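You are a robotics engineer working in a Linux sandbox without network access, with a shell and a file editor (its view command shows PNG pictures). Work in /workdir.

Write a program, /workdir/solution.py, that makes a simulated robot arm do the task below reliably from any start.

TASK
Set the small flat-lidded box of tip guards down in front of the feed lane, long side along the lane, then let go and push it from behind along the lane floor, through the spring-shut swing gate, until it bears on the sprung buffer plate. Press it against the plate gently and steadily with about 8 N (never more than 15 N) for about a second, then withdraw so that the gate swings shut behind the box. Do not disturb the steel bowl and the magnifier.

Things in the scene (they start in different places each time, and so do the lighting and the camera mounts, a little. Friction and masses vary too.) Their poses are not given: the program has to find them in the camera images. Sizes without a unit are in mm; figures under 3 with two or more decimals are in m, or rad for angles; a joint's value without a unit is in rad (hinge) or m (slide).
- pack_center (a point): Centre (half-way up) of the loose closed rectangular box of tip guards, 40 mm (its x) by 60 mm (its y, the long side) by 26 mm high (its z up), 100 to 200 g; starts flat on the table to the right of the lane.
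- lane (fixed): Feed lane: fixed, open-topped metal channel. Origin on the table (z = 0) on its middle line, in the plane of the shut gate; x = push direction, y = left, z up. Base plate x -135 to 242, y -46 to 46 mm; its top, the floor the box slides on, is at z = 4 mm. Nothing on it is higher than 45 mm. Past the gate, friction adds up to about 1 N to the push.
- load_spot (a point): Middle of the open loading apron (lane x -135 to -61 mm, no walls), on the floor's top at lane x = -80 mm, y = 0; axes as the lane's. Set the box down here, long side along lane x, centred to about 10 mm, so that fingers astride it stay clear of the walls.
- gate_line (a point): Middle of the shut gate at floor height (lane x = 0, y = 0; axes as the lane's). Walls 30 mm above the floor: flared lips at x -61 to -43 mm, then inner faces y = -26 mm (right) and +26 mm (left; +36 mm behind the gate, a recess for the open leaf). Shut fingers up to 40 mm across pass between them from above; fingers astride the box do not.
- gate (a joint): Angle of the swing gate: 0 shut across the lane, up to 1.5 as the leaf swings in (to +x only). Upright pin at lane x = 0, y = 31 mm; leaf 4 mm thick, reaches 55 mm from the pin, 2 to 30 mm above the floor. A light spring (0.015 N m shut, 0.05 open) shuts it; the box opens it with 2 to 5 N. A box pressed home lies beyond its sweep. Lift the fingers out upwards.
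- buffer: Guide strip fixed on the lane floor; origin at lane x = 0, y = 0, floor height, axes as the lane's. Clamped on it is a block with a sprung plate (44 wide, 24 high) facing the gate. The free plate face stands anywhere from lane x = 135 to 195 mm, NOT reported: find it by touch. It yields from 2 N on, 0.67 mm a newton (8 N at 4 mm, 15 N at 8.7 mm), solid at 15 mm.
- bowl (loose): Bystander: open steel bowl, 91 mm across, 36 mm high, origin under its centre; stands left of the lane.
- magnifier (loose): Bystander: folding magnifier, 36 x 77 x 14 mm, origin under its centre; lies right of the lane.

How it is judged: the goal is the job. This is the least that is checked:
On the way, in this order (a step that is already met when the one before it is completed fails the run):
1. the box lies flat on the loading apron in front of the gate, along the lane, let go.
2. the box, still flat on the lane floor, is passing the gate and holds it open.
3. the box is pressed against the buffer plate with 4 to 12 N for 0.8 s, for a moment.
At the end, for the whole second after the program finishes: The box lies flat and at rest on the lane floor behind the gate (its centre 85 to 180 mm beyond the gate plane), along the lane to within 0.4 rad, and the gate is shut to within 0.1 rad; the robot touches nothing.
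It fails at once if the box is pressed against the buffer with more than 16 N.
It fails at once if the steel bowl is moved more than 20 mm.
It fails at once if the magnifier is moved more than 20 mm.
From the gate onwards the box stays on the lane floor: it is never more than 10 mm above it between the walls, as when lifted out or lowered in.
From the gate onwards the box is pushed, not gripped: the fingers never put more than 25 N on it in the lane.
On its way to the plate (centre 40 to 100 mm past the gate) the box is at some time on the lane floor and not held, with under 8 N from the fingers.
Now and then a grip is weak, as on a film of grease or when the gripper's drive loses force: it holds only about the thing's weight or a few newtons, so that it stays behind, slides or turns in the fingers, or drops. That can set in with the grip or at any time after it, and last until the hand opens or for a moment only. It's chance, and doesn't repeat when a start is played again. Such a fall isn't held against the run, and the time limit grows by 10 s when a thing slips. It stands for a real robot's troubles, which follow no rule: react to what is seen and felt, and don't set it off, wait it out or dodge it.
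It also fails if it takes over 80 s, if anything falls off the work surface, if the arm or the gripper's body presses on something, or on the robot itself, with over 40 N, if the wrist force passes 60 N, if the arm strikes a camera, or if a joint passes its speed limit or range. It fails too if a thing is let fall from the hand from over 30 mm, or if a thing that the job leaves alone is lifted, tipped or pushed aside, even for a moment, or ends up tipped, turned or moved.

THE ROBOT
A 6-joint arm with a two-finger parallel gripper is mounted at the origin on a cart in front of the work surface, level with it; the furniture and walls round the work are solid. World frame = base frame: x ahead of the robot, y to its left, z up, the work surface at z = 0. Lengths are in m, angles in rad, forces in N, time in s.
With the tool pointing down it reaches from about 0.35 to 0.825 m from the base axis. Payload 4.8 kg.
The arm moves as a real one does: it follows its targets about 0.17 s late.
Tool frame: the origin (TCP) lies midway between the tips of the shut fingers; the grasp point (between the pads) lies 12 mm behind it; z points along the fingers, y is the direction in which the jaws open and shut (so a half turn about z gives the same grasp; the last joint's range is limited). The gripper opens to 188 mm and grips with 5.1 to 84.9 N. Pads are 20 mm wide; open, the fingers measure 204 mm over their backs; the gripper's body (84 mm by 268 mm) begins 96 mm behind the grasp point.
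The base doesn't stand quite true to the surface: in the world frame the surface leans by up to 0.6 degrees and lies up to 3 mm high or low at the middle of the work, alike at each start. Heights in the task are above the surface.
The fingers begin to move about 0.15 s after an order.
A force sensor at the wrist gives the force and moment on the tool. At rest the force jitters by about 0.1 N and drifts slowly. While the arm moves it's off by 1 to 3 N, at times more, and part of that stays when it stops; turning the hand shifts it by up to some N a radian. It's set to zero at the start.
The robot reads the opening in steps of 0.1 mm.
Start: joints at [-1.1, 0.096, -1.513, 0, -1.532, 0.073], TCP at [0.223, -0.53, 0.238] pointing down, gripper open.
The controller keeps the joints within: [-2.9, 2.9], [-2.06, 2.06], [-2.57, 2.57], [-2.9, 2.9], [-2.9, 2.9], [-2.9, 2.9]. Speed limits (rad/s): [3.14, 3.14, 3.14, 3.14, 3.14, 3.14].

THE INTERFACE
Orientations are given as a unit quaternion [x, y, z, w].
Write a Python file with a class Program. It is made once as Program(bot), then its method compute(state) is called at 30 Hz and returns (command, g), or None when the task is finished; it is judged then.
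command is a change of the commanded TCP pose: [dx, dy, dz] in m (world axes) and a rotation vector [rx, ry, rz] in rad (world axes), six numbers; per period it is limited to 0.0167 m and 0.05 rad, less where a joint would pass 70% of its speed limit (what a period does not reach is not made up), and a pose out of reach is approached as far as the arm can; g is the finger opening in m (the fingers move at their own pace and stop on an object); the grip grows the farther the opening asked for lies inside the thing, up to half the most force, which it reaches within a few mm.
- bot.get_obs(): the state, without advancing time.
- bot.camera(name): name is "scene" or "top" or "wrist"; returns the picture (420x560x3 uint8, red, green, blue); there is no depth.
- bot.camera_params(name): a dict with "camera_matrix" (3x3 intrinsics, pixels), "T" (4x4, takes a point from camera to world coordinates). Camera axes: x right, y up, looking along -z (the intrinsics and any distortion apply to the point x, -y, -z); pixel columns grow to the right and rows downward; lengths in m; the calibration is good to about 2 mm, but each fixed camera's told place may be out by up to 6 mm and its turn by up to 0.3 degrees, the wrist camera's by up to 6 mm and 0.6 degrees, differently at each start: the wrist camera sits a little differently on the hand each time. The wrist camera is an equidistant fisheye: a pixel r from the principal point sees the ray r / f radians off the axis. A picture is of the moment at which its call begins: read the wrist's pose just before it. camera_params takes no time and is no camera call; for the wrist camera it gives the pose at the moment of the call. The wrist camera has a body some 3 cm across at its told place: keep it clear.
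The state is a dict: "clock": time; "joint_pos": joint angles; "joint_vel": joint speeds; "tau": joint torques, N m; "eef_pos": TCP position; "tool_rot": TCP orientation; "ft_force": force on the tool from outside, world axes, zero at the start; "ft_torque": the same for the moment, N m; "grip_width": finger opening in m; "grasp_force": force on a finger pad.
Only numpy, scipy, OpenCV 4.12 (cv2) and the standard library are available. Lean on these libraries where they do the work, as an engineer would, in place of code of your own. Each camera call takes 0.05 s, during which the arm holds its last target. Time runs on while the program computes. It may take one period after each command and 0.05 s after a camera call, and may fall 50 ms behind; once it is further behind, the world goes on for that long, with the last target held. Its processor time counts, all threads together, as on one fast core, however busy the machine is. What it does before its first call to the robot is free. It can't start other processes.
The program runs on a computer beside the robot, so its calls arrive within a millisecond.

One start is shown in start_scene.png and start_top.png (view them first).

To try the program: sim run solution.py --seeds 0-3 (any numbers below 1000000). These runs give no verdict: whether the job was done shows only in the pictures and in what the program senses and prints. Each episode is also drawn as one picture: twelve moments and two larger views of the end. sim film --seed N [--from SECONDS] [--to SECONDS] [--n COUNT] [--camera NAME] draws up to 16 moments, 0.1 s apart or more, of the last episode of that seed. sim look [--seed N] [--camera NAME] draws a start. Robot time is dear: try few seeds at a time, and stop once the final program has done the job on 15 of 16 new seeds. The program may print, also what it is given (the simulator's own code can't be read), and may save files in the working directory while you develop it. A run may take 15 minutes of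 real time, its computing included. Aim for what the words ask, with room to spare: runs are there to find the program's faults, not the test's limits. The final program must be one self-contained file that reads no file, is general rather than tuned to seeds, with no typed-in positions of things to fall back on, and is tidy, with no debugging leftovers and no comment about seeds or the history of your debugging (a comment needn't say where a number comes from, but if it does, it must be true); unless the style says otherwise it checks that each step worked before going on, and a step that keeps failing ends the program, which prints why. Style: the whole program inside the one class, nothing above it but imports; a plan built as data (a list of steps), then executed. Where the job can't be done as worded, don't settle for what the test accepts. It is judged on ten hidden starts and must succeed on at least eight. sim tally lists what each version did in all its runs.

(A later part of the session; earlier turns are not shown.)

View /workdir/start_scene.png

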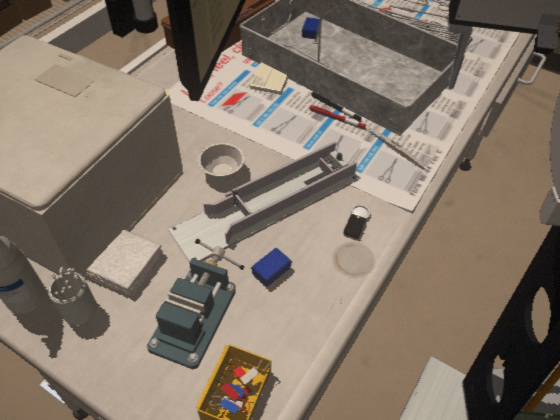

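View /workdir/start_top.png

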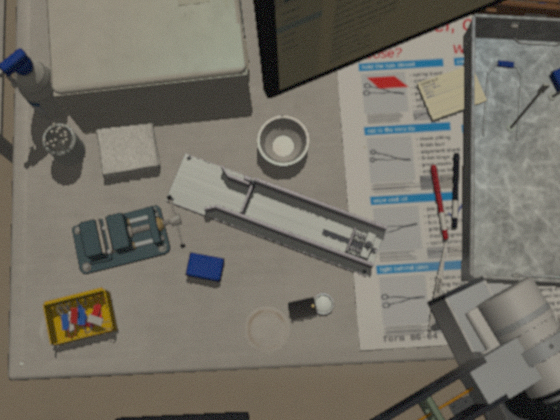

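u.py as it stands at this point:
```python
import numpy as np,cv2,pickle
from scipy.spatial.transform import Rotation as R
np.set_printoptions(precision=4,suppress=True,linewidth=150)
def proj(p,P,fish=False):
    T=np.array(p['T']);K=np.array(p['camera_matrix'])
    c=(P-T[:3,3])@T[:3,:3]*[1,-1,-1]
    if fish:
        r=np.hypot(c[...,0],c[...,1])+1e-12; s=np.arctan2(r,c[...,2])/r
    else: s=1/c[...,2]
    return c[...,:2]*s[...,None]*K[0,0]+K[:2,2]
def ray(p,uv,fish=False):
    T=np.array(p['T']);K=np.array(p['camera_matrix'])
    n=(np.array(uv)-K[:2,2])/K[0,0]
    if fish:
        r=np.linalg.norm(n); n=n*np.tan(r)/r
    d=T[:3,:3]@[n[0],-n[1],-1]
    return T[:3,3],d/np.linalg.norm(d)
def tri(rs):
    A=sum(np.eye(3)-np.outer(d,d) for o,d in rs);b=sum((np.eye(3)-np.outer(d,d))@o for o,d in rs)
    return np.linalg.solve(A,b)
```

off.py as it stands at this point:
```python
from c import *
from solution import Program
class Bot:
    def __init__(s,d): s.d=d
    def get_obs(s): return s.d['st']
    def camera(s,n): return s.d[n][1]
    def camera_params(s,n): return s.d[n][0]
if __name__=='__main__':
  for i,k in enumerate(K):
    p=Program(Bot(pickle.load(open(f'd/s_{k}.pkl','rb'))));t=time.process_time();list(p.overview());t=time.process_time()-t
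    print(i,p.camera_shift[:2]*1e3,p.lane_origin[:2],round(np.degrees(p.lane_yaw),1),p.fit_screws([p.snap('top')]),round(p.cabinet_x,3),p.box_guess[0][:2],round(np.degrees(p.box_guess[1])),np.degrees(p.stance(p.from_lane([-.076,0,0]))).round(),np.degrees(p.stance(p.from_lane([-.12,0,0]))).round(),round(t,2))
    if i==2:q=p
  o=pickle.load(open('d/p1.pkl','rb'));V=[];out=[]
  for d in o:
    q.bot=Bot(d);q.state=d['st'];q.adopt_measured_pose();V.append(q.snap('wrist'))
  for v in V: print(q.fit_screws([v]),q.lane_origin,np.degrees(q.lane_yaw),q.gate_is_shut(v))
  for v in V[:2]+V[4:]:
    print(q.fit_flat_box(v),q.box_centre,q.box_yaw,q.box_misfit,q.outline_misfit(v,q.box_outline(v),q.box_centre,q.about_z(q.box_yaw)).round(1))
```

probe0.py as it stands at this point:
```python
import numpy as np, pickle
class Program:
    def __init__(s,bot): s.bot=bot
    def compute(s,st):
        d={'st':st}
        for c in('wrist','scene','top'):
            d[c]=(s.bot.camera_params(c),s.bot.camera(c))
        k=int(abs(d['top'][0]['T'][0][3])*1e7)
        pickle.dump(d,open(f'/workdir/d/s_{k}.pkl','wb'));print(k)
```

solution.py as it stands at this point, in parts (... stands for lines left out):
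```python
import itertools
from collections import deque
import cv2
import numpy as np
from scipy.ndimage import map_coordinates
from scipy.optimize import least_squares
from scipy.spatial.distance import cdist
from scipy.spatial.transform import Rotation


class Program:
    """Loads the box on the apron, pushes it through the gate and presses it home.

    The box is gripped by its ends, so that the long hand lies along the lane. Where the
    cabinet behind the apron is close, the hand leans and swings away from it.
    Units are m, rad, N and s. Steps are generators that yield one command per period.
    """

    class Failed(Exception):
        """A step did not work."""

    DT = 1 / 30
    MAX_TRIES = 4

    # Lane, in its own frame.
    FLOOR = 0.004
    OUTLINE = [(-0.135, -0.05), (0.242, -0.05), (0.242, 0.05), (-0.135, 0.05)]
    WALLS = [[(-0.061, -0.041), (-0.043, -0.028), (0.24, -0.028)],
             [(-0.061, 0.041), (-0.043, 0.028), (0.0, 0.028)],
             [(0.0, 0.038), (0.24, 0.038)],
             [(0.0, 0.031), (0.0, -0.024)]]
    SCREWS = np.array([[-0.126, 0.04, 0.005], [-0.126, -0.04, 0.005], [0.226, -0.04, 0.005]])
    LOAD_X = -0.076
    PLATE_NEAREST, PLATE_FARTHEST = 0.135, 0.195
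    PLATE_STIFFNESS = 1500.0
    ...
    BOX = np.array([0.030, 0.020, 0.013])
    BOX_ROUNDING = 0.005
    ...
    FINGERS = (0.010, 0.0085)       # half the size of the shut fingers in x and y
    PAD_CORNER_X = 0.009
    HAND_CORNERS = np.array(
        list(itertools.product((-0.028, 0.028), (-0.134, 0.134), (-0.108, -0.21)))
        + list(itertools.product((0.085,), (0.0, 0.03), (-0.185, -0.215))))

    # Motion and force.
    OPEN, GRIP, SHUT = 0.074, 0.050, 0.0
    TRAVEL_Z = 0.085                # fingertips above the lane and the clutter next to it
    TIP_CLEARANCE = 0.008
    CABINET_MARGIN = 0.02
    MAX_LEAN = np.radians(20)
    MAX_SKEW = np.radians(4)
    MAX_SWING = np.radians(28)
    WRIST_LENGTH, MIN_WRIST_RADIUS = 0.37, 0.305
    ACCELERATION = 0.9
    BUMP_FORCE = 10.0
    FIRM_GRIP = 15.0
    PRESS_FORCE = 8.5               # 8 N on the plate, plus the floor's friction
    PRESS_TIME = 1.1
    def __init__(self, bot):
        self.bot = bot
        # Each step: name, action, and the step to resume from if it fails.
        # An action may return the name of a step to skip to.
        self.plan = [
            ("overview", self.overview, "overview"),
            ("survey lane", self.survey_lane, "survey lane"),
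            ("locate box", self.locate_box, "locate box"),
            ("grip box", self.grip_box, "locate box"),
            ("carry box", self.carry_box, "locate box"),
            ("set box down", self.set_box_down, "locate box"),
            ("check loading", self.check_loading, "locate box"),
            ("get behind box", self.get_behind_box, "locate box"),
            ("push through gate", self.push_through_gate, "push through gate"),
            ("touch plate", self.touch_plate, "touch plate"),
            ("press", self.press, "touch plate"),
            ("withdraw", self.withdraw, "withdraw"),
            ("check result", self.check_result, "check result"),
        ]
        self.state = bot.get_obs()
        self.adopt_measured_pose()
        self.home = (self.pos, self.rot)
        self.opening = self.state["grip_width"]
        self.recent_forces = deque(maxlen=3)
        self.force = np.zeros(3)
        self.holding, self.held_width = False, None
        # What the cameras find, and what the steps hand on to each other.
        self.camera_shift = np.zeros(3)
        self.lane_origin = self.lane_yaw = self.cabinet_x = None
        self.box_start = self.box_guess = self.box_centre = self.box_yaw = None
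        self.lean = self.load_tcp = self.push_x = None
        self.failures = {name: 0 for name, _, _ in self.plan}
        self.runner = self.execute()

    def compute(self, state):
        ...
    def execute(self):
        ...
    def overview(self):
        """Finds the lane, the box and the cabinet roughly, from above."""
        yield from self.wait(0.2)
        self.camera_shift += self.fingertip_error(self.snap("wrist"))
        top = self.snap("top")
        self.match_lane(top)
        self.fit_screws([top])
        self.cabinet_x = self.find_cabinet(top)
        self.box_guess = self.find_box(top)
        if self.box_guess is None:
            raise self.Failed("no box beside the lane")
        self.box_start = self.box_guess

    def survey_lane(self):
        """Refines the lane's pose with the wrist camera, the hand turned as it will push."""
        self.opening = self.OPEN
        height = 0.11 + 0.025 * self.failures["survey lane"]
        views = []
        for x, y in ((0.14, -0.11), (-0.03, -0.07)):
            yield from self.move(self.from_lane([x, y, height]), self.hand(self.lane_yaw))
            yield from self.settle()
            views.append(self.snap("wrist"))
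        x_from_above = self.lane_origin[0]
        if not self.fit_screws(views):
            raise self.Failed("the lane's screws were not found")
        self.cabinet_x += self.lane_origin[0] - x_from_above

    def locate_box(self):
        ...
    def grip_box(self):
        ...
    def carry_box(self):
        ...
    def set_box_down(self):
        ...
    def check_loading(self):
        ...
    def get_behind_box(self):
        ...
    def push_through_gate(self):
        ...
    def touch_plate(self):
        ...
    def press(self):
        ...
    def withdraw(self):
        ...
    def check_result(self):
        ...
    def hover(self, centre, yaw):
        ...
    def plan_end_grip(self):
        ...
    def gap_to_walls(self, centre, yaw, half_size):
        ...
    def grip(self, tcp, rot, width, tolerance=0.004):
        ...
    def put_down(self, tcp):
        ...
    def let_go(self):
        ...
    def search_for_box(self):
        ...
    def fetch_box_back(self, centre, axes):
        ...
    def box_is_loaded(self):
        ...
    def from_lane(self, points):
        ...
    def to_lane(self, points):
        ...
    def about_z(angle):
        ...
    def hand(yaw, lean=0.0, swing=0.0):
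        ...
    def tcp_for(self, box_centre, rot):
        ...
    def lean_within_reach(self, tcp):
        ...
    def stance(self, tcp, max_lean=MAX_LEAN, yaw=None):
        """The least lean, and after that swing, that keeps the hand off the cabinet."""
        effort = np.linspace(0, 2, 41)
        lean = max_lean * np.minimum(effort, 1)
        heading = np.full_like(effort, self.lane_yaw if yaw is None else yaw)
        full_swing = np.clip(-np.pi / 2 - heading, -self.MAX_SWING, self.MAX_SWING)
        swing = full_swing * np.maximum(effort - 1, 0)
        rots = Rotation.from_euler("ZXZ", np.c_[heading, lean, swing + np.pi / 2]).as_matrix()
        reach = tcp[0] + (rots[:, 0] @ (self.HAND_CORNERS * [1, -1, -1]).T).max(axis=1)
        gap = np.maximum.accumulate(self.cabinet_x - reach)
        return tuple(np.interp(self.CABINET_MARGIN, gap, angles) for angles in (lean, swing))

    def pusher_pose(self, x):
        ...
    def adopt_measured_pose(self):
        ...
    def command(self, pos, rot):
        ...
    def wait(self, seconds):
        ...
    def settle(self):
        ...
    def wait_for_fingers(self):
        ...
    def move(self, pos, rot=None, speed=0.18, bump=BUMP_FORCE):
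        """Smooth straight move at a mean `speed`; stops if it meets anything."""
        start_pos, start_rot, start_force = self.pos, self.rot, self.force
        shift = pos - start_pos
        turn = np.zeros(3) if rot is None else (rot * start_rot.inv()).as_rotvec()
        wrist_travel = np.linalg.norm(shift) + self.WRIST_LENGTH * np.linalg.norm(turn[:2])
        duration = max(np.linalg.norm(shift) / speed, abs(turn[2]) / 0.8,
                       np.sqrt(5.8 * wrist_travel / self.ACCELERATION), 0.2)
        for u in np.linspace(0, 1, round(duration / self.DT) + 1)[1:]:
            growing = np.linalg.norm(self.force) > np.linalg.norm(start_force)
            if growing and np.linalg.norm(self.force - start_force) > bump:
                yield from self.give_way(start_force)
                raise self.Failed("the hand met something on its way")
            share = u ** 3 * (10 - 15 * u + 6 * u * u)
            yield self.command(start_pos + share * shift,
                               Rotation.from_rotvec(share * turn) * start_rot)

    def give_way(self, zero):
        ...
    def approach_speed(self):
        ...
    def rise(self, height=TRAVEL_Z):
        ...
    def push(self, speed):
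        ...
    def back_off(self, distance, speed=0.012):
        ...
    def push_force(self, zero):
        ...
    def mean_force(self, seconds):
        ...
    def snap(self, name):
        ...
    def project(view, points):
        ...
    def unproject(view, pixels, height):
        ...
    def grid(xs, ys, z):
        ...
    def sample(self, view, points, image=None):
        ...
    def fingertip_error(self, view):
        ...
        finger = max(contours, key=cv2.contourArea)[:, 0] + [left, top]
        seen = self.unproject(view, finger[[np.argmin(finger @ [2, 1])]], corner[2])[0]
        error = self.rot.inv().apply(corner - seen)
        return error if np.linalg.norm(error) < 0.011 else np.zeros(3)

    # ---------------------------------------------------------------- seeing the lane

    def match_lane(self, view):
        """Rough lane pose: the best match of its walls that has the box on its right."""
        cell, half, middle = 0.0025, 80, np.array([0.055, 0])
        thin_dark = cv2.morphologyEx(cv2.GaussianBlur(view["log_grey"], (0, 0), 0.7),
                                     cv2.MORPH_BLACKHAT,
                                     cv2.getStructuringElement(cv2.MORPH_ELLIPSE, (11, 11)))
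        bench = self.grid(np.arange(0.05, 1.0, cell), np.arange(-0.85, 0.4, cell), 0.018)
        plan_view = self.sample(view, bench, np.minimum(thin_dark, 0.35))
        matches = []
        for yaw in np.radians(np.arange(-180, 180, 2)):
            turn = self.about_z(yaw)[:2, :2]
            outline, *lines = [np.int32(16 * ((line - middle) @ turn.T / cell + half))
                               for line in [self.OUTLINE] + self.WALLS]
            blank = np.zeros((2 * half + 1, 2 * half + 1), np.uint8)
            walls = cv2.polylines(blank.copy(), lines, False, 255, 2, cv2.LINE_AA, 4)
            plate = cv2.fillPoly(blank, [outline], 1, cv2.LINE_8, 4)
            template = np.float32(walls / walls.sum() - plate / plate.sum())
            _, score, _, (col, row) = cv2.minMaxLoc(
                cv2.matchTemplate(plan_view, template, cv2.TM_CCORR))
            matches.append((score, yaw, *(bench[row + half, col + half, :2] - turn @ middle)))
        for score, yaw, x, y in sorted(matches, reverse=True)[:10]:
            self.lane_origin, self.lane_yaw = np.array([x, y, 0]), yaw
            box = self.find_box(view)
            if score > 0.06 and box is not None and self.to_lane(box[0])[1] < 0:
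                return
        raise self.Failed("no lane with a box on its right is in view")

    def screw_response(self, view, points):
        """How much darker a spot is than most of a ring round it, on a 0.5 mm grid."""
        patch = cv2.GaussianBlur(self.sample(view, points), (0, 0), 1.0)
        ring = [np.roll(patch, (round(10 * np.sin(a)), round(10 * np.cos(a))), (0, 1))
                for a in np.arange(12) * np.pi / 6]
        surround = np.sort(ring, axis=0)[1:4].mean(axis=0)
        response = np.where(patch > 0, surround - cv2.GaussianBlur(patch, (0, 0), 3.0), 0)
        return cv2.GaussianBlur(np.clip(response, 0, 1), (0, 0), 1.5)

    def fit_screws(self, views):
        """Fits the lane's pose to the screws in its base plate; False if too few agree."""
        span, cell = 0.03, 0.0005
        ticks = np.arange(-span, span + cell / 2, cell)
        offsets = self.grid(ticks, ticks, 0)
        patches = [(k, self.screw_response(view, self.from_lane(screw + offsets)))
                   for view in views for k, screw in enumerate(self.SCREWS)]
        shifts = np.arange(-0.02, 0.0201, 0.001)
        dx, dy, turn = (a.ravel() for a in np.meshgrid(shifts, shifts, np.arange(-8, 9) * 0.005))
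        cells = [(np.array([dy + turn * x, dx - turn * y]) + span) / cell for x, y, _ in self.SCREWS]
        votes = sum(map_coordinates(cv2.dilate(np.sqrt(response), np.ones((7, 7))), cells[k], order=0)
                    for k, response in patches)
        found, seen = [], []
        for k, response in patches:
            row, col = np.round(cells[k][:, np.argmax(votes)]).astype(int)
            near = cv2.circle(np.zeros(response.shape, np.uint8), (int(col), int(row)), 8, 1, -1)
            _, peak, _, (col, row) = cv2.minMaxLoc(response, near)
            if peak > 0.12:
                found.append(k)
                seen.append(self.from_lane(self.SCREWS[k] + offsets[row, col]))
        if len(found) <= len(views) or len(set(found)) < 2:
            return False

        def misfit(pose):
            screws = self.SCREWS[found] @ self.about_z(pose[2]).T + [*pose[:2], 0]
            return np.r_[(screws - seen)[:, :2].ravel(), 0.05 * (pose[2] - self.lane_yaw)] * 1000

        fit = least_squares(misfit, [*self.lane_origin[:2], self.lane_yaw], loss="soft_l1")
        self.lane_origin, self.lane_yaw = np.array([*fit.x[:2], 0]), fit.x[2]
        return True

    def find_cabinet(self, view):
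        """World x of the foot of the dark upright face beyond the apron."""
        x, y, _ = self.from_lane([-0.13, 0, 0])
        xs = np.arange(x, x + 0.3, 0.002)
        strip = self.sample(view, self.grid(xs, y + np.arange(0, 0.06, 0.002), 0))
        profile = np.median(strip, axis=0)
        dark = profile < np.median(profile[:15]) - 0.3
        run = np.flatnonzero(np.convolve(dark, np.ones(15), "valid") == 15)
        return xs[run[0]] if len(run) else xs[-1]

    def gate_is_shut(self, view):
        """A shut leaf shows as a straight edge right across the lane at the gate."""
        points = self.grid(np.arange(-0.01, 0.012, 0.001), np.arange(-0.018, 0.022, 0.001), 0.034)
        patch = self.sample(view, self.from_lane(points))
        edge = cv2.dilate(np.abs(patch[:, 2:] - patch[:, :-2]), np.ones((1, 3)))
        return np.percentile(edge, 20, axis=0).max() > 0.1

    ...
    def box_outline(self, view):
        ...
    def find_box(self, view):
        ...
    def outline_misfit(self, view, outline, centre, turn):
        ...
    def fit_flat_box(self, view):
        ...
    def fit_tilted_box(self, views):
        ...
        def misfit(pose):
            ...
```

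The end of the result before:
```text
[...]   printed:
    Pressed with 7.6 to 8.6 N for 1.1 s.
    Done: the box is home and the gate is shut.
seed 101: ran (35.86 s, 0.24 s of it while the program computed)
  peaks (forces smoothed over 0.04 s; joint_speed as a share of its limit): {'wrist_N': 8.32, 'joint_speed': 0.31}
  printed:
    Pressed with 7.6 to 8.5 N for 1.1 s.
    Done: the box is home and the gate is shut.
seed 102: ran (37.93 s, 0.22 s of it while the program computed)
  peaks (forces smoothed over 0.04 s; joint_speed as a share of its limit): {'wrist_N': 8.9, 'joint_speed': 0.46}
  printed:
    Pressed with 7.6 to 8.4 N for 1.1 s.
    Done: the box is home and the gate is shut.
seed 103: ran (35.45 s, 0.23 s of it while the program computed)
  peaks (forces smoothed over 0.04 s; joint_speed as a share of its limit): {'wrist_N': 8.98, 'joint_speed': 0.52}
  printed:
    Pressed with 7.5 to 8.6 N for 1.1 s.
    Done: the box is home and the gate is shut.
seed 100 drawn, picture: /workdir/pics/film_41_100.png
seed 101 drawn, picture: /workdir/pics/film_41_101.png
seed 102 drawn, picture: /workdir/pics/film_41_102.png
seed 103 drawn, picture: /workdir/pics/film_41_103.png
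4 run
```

```bash
cd /workdir; sed -i 's|abs(turn\[2\]) / 0.8|abs(turn[2]) / 0.6|' solution.py; grep -n 'turn\[2\]' solution.py; md5sum solution.py; sim run solution.py --seeds 200-207 | tee f1.txt | sed 's/(forces.*limit)//'
```

```text
458:        duration = max(np.linalg.norm(shift) / speed, abs(turn[2]) / 0.6,
e3a5560a27fdf7efd9d7d288d068f125  solution.py
seed 200: ran (34.96 s, 0.24 s of it while the program computed)
  peaks : {'wrist_N': 9.29, 'joint_speed': 0.28}
  printed:
    Pressed with 7.6 to 8.5 N for 1.1 s.
    Done: the box is home and the gate is shut.
seed 201: ran (34.77 s, 0.22 s of it while the program computed)
  peaks : {'wrist_N': 8.35, 'joint_speed': 0.37}
  printed:
    Pressed with 7.6 to 8.5 N for 1.1 s.
    Done: the box is home and the gate is shut.
seed 202: ran (35.09 s, 0.21 s of it while the program computed)
  peaks : {'wrist_N': 8.4, 'joint_speed': 0.38}
  printed:
    Pressed with 7.5 to 8.5 N for 1.1 s.
    Done: the box is home and the gate is shut.
seed 203: ran (29.78 s, 0.22 s of it while the program computed)
  peaks : {'wrist_N': 22.99, 'joint_speed': 0.32}
  printed:
    'get behind box' failed at 16.2 s: the hand met something on its way
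    'get behind box' failed at 20.5 s: the hand met something on its way
    'get behind box' failed at 24.5 s: the hand met something on its way
    Giving up at 'get behind box': the hand met something on its way
seed 204: ran (36.68 s, 0.2 s of it while the program computed)
  peaks : {'wrist_N': 8.61, 'joint_speed': 0.19}
  printed:
    Pressed with 7.5 to 8.6 N for 1.1 s.
    Done: the box is home and the gate is shut.
seed 205: ran (3.32 s, 0.82 s of it while the program computed)
  peaks : {'wrist_N': 2.12, 'joint_speed': 0.01}
  printed:
    'overview' failed at 0.2 s: no lane with a box on its right is in view
    'overview' failed at 0.7 s: no lane with a box on its right is in view
    'overview' failed at 1.2 s: no lane with a box on its right is in view
    Giving up at 'overview': no lane with a box on its right is in view
seed 206: ran (39.45 s, 0.23 s of it while the program computed)
  peaks : {'wrist_N': 8.0, 'joint_speed': 0.47}
  printed:
    Pressed with 7.5 to 8.4 N for 1.1 s.
    Done: the box is home and the gate is shut.
seed 207: ran (33.91 s, 0.19 s of it while the program computed)
  peaks : {'wrist_N': 8.6, 'joint_speed': 0.25}
  printed:
    Pressed with 7.5 to 8.4 N for 1.1 s.
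    Done: the box is home and the gate is shut.
seed 200 drawn, picture: /workdir/pics/film_49_200.png
seed 201 drawn, picture: /workdir/pics/film_49_201.png
seed 202 drawn, picture: /workdir/pics/film_49_202.png
seed 203 drawn, picture: /workdir/pics/film_49_203.png
seed 204 drawn, picture: /workdir/pics/film_49_204.png
seed 205 drawn, picture: /workdir/pics/film_49_205.png
seed 206 drawn, picture: /workdir/pics/film_49_206.png
seed 207 drawn, picture: /workdir/pics/film_49_207.png
8 run
```

```bash
cd /workdir; sim run probe0.py --seeds 203,205 | grep -v peaks; cp $(sim film --seed 203 --from 14 --to 16.5 --n 6 --camera scene| grep -o '/work.*png') m2.png; python3 -c "
from u import *
import glob,os
fs=sorted(glob.glob('d/s_*'),key=os.path.getmtime)[-2:];print(fs)
cv2.imwrite('m.png',np.vstack([np.hstack([cv2.resize(pickle.load(open(f,'rb'))[c][1][80:360,80:460,::-1],None,fx=2.3,fy=2.3,interpolation=2) for c in('top','scene')]) for f in fs]))"
```

View /workdir/m.png

View /workdir/m2.png

```text
seed 203: ran (1.45 s)
  printed:
    2353962
seed 205: ran (1.45 s)
  printed:
    2416210
2 run
['d/s_2416210.pkl', 'd/s_2353962.pkl']
```

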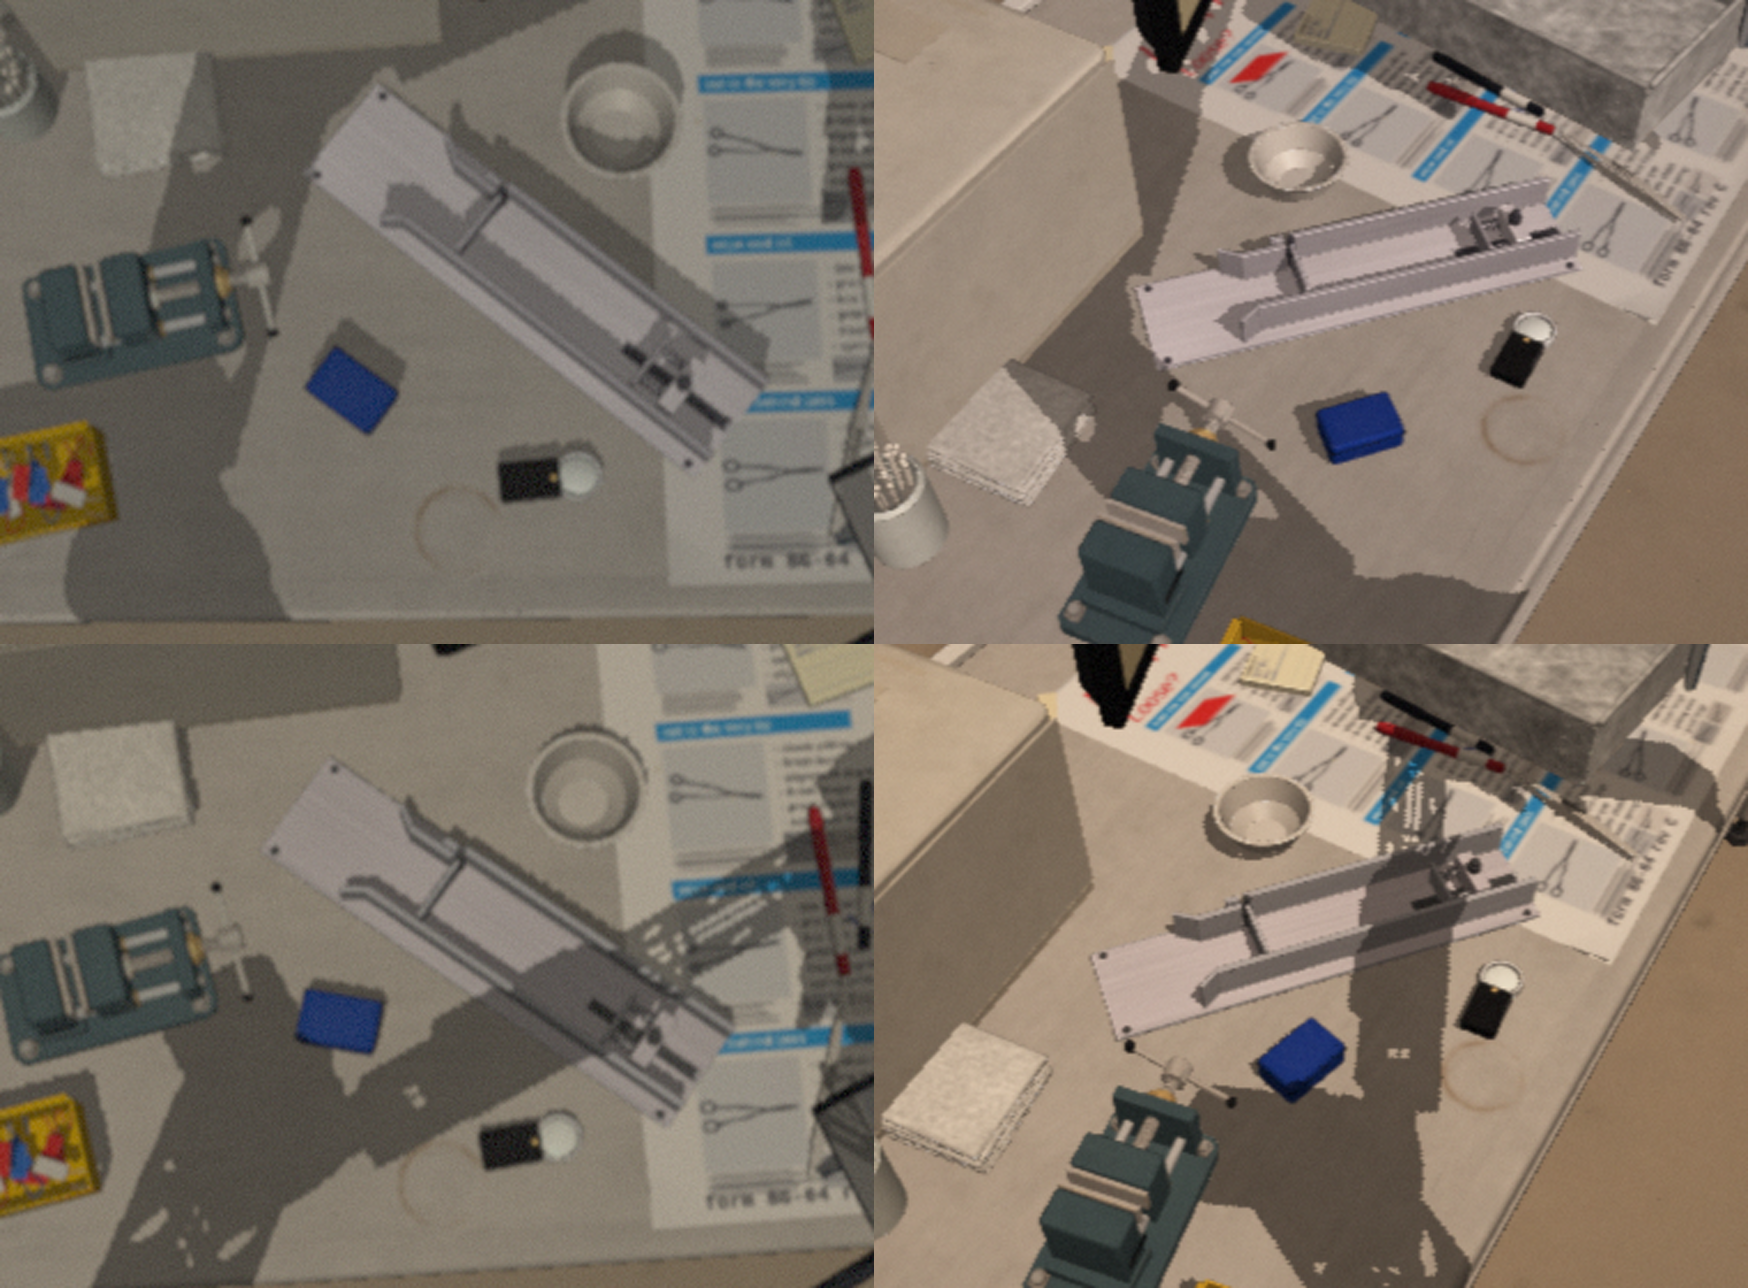

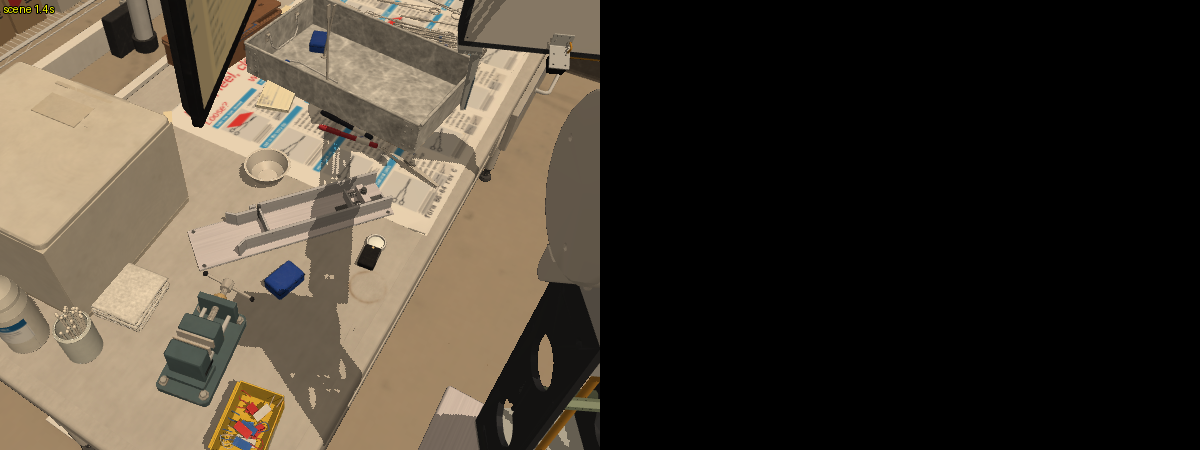

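```bash
cd /workdir; sim run probe0.py --seeds 20-59 | grep -v -e peaks -e printed | paste - - | awk '{print $2,$6}' | tr -d : > d/keys.txt
python3 - <<'E'
s=open('solution.py').read()
def rep(a,b):
    global s
    assert s.count(a)==1,a
    s=s.replace(a,b)
def between(a,b,new):
    global s
    i=s.index(a);j=s.index(b,i);s=s[:i]+new+s[j:]
between('    def find_cabinet','    def gate_is_shut','')
rep("        self.cabinet_x = self.find_cabinet(top)\n","")
rep("        self.fit_screws([top])\n","")
rep("        x_from_above = self.lane_origin[0]\n","")
rep("        self.cabinet_x += self.lane_origin[0] - x_from_above\n","")
rep(" = self.cabinet_x = None"," = None")
rep("Finds the lane, the box and the cabinet roughly","Finds the lane and the box roughly")
rep("    CABINET_MARGIN = 0.02\n","    HAND_X_LIMIT = 0.683            # keep-out for the fixed furniture at the back of the bench\n")
rep("self.cabinet_x - reach","self.HAND_X_LIMIT - reach")
rep("np.interp(self.CABINET_MARGIN, gap","np.interp(0, gap")
rep("keeps the hand off the cabinet","keeps the hand off the furniture")
rep("    cabinet behind the apron","    furniture behind the apron")
rep("    OUTLINE = [(-0.135, -0.05), (0.242, -0.05), (0.242, 0.05), (-0.135, 0.05)]\n","    PLATE_EDGE = [(-0.065, 0.046), (-0.135, 0.046), (-0.135, -0.046), (0.23, -0.046)]\n")
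between('    def match_lane','    def fit_screws','''    def match_lane(self, view):
        """Rough lane pose: tries each pair of dark spots that are spaced like two of its screws."""
        cell = 0.001
        bench = self.grid(np.arange(0.25, 0.85, cell), np.arange(-0.7, 0.3, cell), self.FLOOR)
        response = self.screw_response(view, bench, cell)
        peaks = (response == cv2.dilate(response, np.ones((9, 9)))) & (response > 0.05)
        strongest = np.argsort(-response[peaks])[:120]
        spots = bench[peaks][strongest, :2]
        spacing = cdist(spots, spots)
        screws = self.SCREWS[:, :2]
        matches = []
        for first, second in itertools.combinations(screws, 2):
            for i, j in np.argwhere(abs(spacing - np.linalg.norm(second - first)) < 0.006):
                yaw = np.angle(complex(*(spots[j] - spots[i])) / complex(*(second - first)))
                turn = self.about_z(yaw)[:2, :2]
                origin = (spots[i] + spots[j] - turn @ (first + second)) / 2
                all_three = cdist(screws @ turn.T + origin, spots).min(axis=1).max() < 0.008
                matches.append((*origin, yaw, all_three))
        if not matches:
            raise self.Failed("the lane's screws are not in view")
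        matches = np.array(matches)
        scores = self.edge_support(view, matches[:, :3]) + 0.15 * matches[:, 3]
        x, y, self.lane_yaw, _ = matches[np.argmax(scores)]
        self.lane_origin = np.array([x, y, 0])
        if scores.max() < 0.45:
            raise self.Failed("no lane is in view")

    def edge_support(self, view, poses):
        """For each lane pose (x, y, yaw), the share of its edges that show, light or dark."""
        lines = [(self.PLATE_EDGE, self.FLOOR)] + [(wall, self.WALL_TOP) for wall in self.WALLS]
        profiles = []
        for line, z in lines:
            for a, b in zip(np.array(line), line[1:]):
                length = np.linalg.norm(b - a)
                strip = self.grid(np.arange(-2, 3) * 0.002, np.arange(-1, 2) * 0.005, z)
                strip = strip @ self.about_z(np.angle(complex(*(b - a))) - np.pi / 2).T
                profiles += [strip + [*(a + (b - a) * along / length), 0]
                             for along in np.arange(0.008, length - 0.005, 0.015)]
        turns = Rotation.from_euler("z", poses[:, 2:]).as_matrix()
        points = np.reshape(profiles, (-1, 3)) @ turns.transpose(0, 2, 1)
        points[..., :2] += poses[:, None, :2]
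        slopes = np.diff(self.sample(view, points).reshape(len(poses), -1, 3, 5), axis=3)
        straight = np.maximum(slopes.min(axis=2), -slopes.max(axis=2)).max(axis=2)
        return np.clip(straight / 0.06, 0, 1).mean(axis=1)

    def screw_response(self, view, points, cell):
        """How much darker each point of a grid is than most of a ring round it."""
        patch = cv2.GaussianBlur(self.sample(view, points), (0, 0), 0.0005 / cell)
        ring = [np.roll(patch, np.round(0.005 / cell * np.r_[np.sin(a), np.cos(a)]).astype(int),
                        (0, 1)) for a in np.arange(12) * np.pi / 6]
        surround = np.sort(ring, axis=0)[1:4].mean(axis=0)
        spot = cv2.GaussianBlur(patch, (0, 0), 0.0015 / cell)
        response = np.where(patch > 0, surround - spot, 0)
        return cv2.GaussianBlur(np.clip(response, 0, 1), (0, 0), 0.00075 / cell)

''')
rep("self.from_lane(screw + offsets)))","self.from_lane(screw + offsets), cell))")
rep("    FLOOR = 0.004\n","    FLOOR, WALL_TOP = 0.004, 0.034\n")
rep('''        points = self.grid(np.arange(-0.01, 0.012, 0.001), np.arange(-0.018, 0.022, 0.001), 0.034)''','''        points = self.grid(np.arange(-10, 12) * 0.001, np.arange(-18, 22) * 0.001, self.WALL_TOP)''')
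open('solution.py','w').write(s)
E
cat > off2.py <<'E'
from off import *
S=list(enumerate(K))+[(int(a),int(b)) for a,b in (l.split() for l in open('d/keys.txt') if len(l.split())==2)]+[(203,2353962),(205,2416210)]
class P(Program):
    def edge_support(s,v,p):
        r=super().edge_support(v,p);s.dbg=(r,p);return r
out=[];tips=[]
for i,k in S:
    d=pickle.load(open(f'd/s_{k}.pkl','rb'));p=P(Bot(d));t=time.process_time()
    try: list(p.overview())
    except P.Failed as e: print(i,'FAIL',e);continue
    t=time.process_time()-t;r,q=p.dbg;near=(np.linalg.norm(q[:,:2]-p.lane_origin[:2],axis=1)<.008)&(abs(q[:,2]-p.lane_yaw)<.04)
    print(i,(p.camera_shift[:2]*1e3).round(1),p.lane_origin[:2].round(3),round(np.degrees(p.lane_yaw),1),'edge %.2f other %.2f n %d/%d'%(r[near].max(),r[~near].max(),near.sum(),len(r)),p.box_guess[0][:2].round(3),round(np.degrees(p.box_guess[1])),np.degrees([*p.stance(p.from_lane([-.076,0,0]),p.lean_within_reach(p.box_guess[0])),*p.stance(p.from_lane([-.12,0,0]))]).round(),(p.to_lane(np.array([.555,-.095,0]))[:2]*1e3).round(),round(t,2))
    v=d['top'][1][100:340,130:430,::-1].copy()
    for u in p.project(p.snap('top'),np.vstack([p.from_lane(p.SCREWS),p.box_guess[0]])): cv2.circle(v,tuple((u-[130,100]+.5).astype(int)),6,(0,0,255))
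    w=p.snap('wrist');u=p.project(w,p.pos+p.rot.apply([.009,.094,0]));c=cv2.circle(w['image'][...,::-1].copy(),tuple(u.round().astype(int)),1,(0,0,255),-1);v[:60,-60:]=c[205:265,375:435]
    cv2.putText(v,str(i),(3,235),0,.6,(255,255,255));out.append(cv2.resize(v,None,fx=.8,fy=.8,interpolation=3))
out+=[out[0]*0]*(-len(out)%8);cv2.imwrite('m.png',np.vstack([np.hstack(out[i:i+8]) for i in range(0,len(out),8)]))
E
python3 off2.py
```

View /workdir/m.png

```text
0 [ 5.2 -1.6] [ 0.562 -0.262] -126.5 edge 0.99 other 0.73 n 3/852 [ 0.438 -0.187] -73 [17.  0. 20. 13.] [-130. -105.] 0.31
1 [3.7 4.4] [ 0.53  -0.216] -114.3 edge 0.93 other 0.72 n 1/788 [ 0.405 -0.153] -91 [0. 0. 0. 0.] [-121.  -27.] 0.22
2 [ 5.9 -0.2] [ 0.524 -0.263] -131.1 edge 0.82 other 0.75 n 3/714 [ 0.419 -0.191] -132 [ 0.  0. 20.  0.] [-147.  -87.] 0.21
3 [ 1.6 -1.2] [ 0.51  -0.271] -121.1 edge 0.97 other 0.74 n 3/796 [ 0.402 -0.178] -114 [0. 0. 0. 0.] [-174.  -52.] 0.22
4 [-1.2  2. ] [ 0.554 -0.25 ] -131.5 edge 0.89 other 0.68 n 3/778 [ 0.437 -0.168] -124 [20.  1. 20. 19.] [-117. -102.] 0.21
5 [-2.6 -0.8] [ 0.506 -0.25 ] -115.5 edge 0.91 other 0.68 n 3/1176 [ 0.402 -0.169] -105 [0. 0. 0. 0.] [-161.  -22.] 0.28
6 [ 3.1 -2.8] [ 0.536 -0.264] -125.1 edge 0.88 other 0.66 n 3/694 [ 0.403 -0.225] -107 [ 0.  0. 14.  0.] [-149.  -82.] 0.19
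7 [2.3 0.9] [ 0.543 -0.226] -128.6 edge 0.98 other 0.72 n 3/786 [ 0.454 -0.146] -79 [ 9.  0. 20.  7.] [-110.  -73.] 0.21
8 [4.4 1.4] [ 0.522 -0.226] -117.1 edge 0.88 other 0.67 n 5/864 [ 0.379 -0.193] -96 [0. 0. 0. 0.] [-132.  -31.] 0.21
9 [ 2.4 -2.8] [ 0.563 -0.262] -117.5 edge 0.96 other 0.69 n 3/802 [ 0.446 -0.23 ] -62 [ 1.  0. 13.  0.] [-144.  -85.] 0.21
10 [3.7 5.1] [ 0.56  -0.268] -129.9 edge 0.97 other 0.73 n 3/918 [ 0.438 -0.174] -79 [20.  2. 20. 19.] [-130. -114.] 0.21
11 [ 5.9 -0.9] [ 0.502 -0.253] -132.2 edge 0.90 other 0.71 n 3/792 [ 0.43  -0.158] -128 [0. 0. 7. 0.] [-153.  -67.] 0.2
12 [ 1.6 -0.5] [ 0.518 -0.222] -129.5 edge 0.97 other 0.70 n 3/826 [ 0.407 -0.123] -126 [ 0.  0. 12.  0.] [-122.  -53.] 0.22
13 [ 3.1 -4.4] [ 0.512 -0.223] -123.6 edge 0.95 other 0.69 n 1/762 [ 0.383 -0.167] -89 [0. 0. 0. 0.] [-131.  -35.] 0.19
14 [ 4.5 -0.8] [ 0.551 -0.254] -115.7 edge 0.92 other 0.76 n 5/942 [ 0.422 -0.212] -73 [0. 0. 2. 0.] [-145.  -65.] 0.22
15 [2.9 4.5] [ 0.543 -0.23 ] -132.0 edge 0.87 other 0.67 n 3/846 [ 0.422 -0.136] -113 [15.  0. 20. 14.] [-109.  -81.] 0.2
16 [ 6.6 -0.3] [ 0.535 -0.26 ] -126.0 edge 0.92 other 0.69 n 3/772 [ 0.396 -0.181] -74 [ 0.  0. 15.  0.] [-145.  -81.] 0.21
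17 [-0.5 -1. ] [ 0.548 -0.27 ] -125.7 edge 0.97 other 0.73 n 3/790 [ 0.442 -0.174] -91 [ 7.  0. 20.  3.] [-147.  -96.] 0.21
18 [ 7.3 -2.6] [ 0.527 -0.234] -131.2 edge 0.96 other 0.70 n 3/866 [ 0.398 -0.179] -98 [ 3.  0. 20.  3.] [-123.  -71.] 0.21
19 [3.  3.8] [ 0.531 -0.219] -131.5 edge 0.97 other 0.71 n 3/1000 [ 0.442 -0.128] -101 [ 6.  0. 20.  6.] [-109.  -64.] 0.23
20 [ 3.  -0.6] [ 0.52  -0.259] -122.3 edge 0.97 other 0.71 n 5/690 [ 0.386 -0.177] -62 [0. 0. 0. 0.] [-157.  -58.] 0.19
21 [ 0.2 -1.1] [ 0.555 -0.241] -131.0 edge 0.94 other 0.71 n 2/722 [ 0.457 -0.176] -128 [20.  2. 20. 19.] [-109.  -96.] 0.2
22 [3.  0.1] [ 0.524 -0.273] -119.9 edge 0.90 other 0.69 n 3/796 [ 0.423 -0.219] -70 [0. 0. 0. 0.] [-170.  -62.] 0.21
23 [ 5.9 -2.4] [ 0.545 -0.248] -130.9 edge 0.98 other 0.80 n 3/730 [ 0.442 -0.183] -121 [14.  0. 20. 13.] [-122.  -92.] 0.2
24 [-4.   5.8] [ 0.518 -0.249] -122.7 edge 0.87 other 0.65 n 3/674 [ 0.398 -0.187] -121 [0. 0. 0. 0.] [-149.  -52.] 0.2
25 [3.7 4.4] [ 0.508 -0.283] -125.3 edge 0.94 other 0.70 n 3/660 [ 0.404 -0.169] -79 [0. 0. 0. 0.] [-181.  -70.] 0.2
26 [7.2 1.1] [ 0.527 -0.264] -119.1 edge 0.98 other 0.70 n 3/894 [ 0.394 -0.228] -111 [0. 0. 0. 0.] [-161.  -57.] 0.23
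27 [ 0.3 -3.3] [ 0.549 -0.264] -126.3 edge 0.93 other 0.73 n 1/790 [ 0.424 -0.225] -117 [ 9.  0. 20.  5.] [-140.  -96.] 0.21
28 [-1.9  3.5] [ 0.504 -0.264] -128.3 edge 0.99 other 0.72 n 3/824 [ 0.372 -0.181] -101 [0. 0. 0. 0.] [-165.  -65.] 0.21
29 [ 5.2 -0.9] [ 0.503 -0.25 ] -127.3 edge 0.99 other 0.71 n 3/858 [ 0.391 -0.136] -107 [0. 0. 0. 0.] [-155.  -53.] 0.21
30 [3.  1.6] [ 0.512 -0.259] -120.6 edge 0.94 other 0.67 n 4/886 [ 0.393 -0.223] -118 [0. 0. 0. 0.] [-163.  -47.] 0.23
31 [-0.4 -5.5] [ 0.561 -0.228] -119.8 edge 0.97 other 0.71 n 3/764 [ 0.441 -0.173] -86 [ 4.  0. 17.  0.] [-112.  -71.] 0.21
32 [2.3 0.2] [ 0.515 -0.236] -126.3 edge 0.89 other 0.68 n 3/690 [ 0.408 -0.186] -86 [0. 0. 3. 0.] [-137.  -52.] 0.21
33 [-2.6  0.6] [ 0.531 -0.246] -127.9 edge 0.95 other 0.77 n 1/796 [ 0.408 -0.17 ] -96 [ 0.  0. 17.  0.] [-134.  -74.] 0.21
34 [5.8 2. ] [ 0.5   -0.237] -119.8 edge 0.93 other 0.77 n 1/682 [ 0.39  -0.179] -64 [0. 0. 0. 0.] [-150.  -23.] 0.2
35 [3.  0.8] [ 0.523 -0.255] -113.9 edge 0.96 other 0.72 n 3/936 [ 0.387 -0.166] -59 [0. 0. 0. 0.] [-160.  -35.] 0.24
36 [-1.1 -1. ] [ 0.509 -0.261] -124.7 edge 0.91 other 0.75 n 3/728 [ 0.385 -0.2  ] -71 [0. 0. 0. 0.] [-163.  -57.] 0.2
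37 [1.6 3.1] [ 0.55  -0.241] -118.8 edge 0.96 other 0.73 n 3/870 [ 0.432 -0.167] -119 [0. 0. 8. 0.] [-130.  -66.] 0.23
38 [ 5.9 -1.7] [ 0.536 -0.264] -120.2 edge 0.92 other 0.68 n 3/818 [ 0.379 -0.22 ] -92 [0. 0. 3. 0.] [-155.  -69.] 0.21
39 [-1.2 -2.4] [ 0.534 -0.253] -126.7 edge 0.94 other 0.67 n 3/742 [ 0.428 -0.188] -115 [ 0.  0. 17.  0.] [-139.  -78.] 0.2
40 [0.8 6.1] [ 0.538 -0.248] -131.8 edge 0.96 other 0.69 n 3/838 [ 0.436 -0.185] -113 [11.  0. 20. 11.] [-126.  -89.] 0.21
41 [ 0.2 -1.8] [ 0.556 -0.235] -116.3 edge 0.98 other 0.74 n 6/868 [ 0.411 -0.202] -81 [0. 0. 6. 0.] [-125.  -63.] 0.21
42 [1.6 2.4] [ 0.552 -0.26 ] -118.9 edge 0.95 other 0.76 n 3/782 [ 0.463 -0.18 ] -72 [ 0.  0. 10.  0.] [-146.  -77.] 0.2
43 [-1.9 -0.9] [ 0.542 -0.277] -115.7 edge 0.97 other 0.77 n 5/912 [ 0.402 -0.224] -102 [0. 0. 0. 0.] [-170.  -67.] 0.22
44 [4.4 2.2] [ 0.521 -0.269] -131.5 edge 0.86 other 0.73 n 3/738 [ 0.4  -0.18] -71 [ 0.  0. 18.  0.] [-153.  -89.] 0.19
45 [4.4 0.7] [ 0.544 -0.256] -116.6 edge 0.99 other 0.74 n 3/834 [ 0.429 -0.206] -82 [0. 0. 0. 0.] [-149.  -62.] 0.21
46 [-2.6  0.6] [ 0.559 -0.282] -120.3 edge 0.95 other 0.80 n 3/864 [ 0.405 -0.239] -73 [ 4.  0. 17.  0.] [-159.  -97.] 0.21
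47 [-0.5  1.9] [ 0.552 -0.232] -130.9 edge 0.98 other 0.70 n 3/798 [ 0.413 -0.17 ] -79 [19.  0. 20. 17.] [-106.  -88.] 0.22
48 [-4.7  4.4] [ 0.53 -0.25] -119.1 edge 0.99 other 0.76 n 3/884 [ 0.414 -0.209] -91 [0. 0. 0. 0.] [-147.  -53.] 0.23
49 [-0.5 -1.8] [ 0.527 -0.247] -120.7 edge 0.96 other 0.76 n 4/846 [ 0.38  -0.183] -59 [0. 0. 0. 0.] [-145.  -54.] 0.21
50 [ 1.7 -2. ] [ 0.544 -0.236] -113.4 edge 0.93 other 0.71 n 3/844 [ 0.429 -0.172] -82 [0. 0. 0. 0.] [-133.  -46.] 0.23
51 [-1.9  4.2] [ 0.557 -0.261] -128.5 edge 0.91 other 0.70 n 3/780 [ 0.422 -0.19 ] -84 [17.  0. 20. 14.] [-129. -105.] 0.2
52 [3.7 3. ] [ 0.541 -0.252] -133.0 edge 0.96 other 0.70 n 3/880 [ 0.448 -0.182] -135 [15.  0. 20. 15.] [-125.  -97.] 0.21
53 [-0.5  2.6] [ 0.504 -0.244] -114.1 edge 0.96 other 0.76 n 3/918 [ 0.395 -0.168] -73 [0. 0. 0. 0.] [-157.  -14.] 0.22
54 [0.2 4.7] [ 0.523 -0.256] -121.2 edge 0.93 other 0.69 n 3/706 [ 0.417 -0.16 ] -116 [0. 0. 0. 0.] [-154.  -56.] 0.19
55 [-0.5 -0.3] [ 0.547 -0.228] -128.9 edge 0.96 other 0.68 n 1/762 [ 0.444 -0.156] -71 [12.  0. 20. 10.] [-109.  -77.] 0.21
56 [-2.6 -0.8] [ 0.55  -0.287] -118.6 edge 0.92 other 0.82 n 3/860 [ 0.414 -0.224] -99 [0. 0. 8. 0.] [-171.  -87.] 0.21
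57 [ 0.2 -1.1] [ 0.546 -0.255] -126.3 edge 0.98 other 0.70 n 3/776 [ 0.425 -0.163] -85 [ 7.  0. 20.  3.] [-134.  -88.] 0.2
58 [-1.2  2. ] [ 0.523 -0.23 ] -128.9 edge 0.94 other 0.70 n 3/784 [ 0.382 -0.164] -123 [ 0.  0. 14.  0.] [-125.  -60.] 0.2
59 [-0.5  2.6] [ 0.534 -0.239] -125.4 edge 0.92 other 0.71 n 3/740 [ 0.421 -0.135] -66 [ 0.  0. 14.  0.] [-129.  -67.] 0.19
203 [0.9 1.8] [ 0.55  -0.252] -127.9 edge 0.84 other 0.68 n 3/814 [ 0.459 -0.172] -103 [12.  0. 20.  9.] [-127.  -93.] 0.21
205 [-1.2  2. ] [ 0.558 -0.266] -129.4 edge 0.99 other 0.71 n 3/904 [ 0.438 -0.172] -127 [20.  0. 20. 17.] [-130. -111.] 0.22
```

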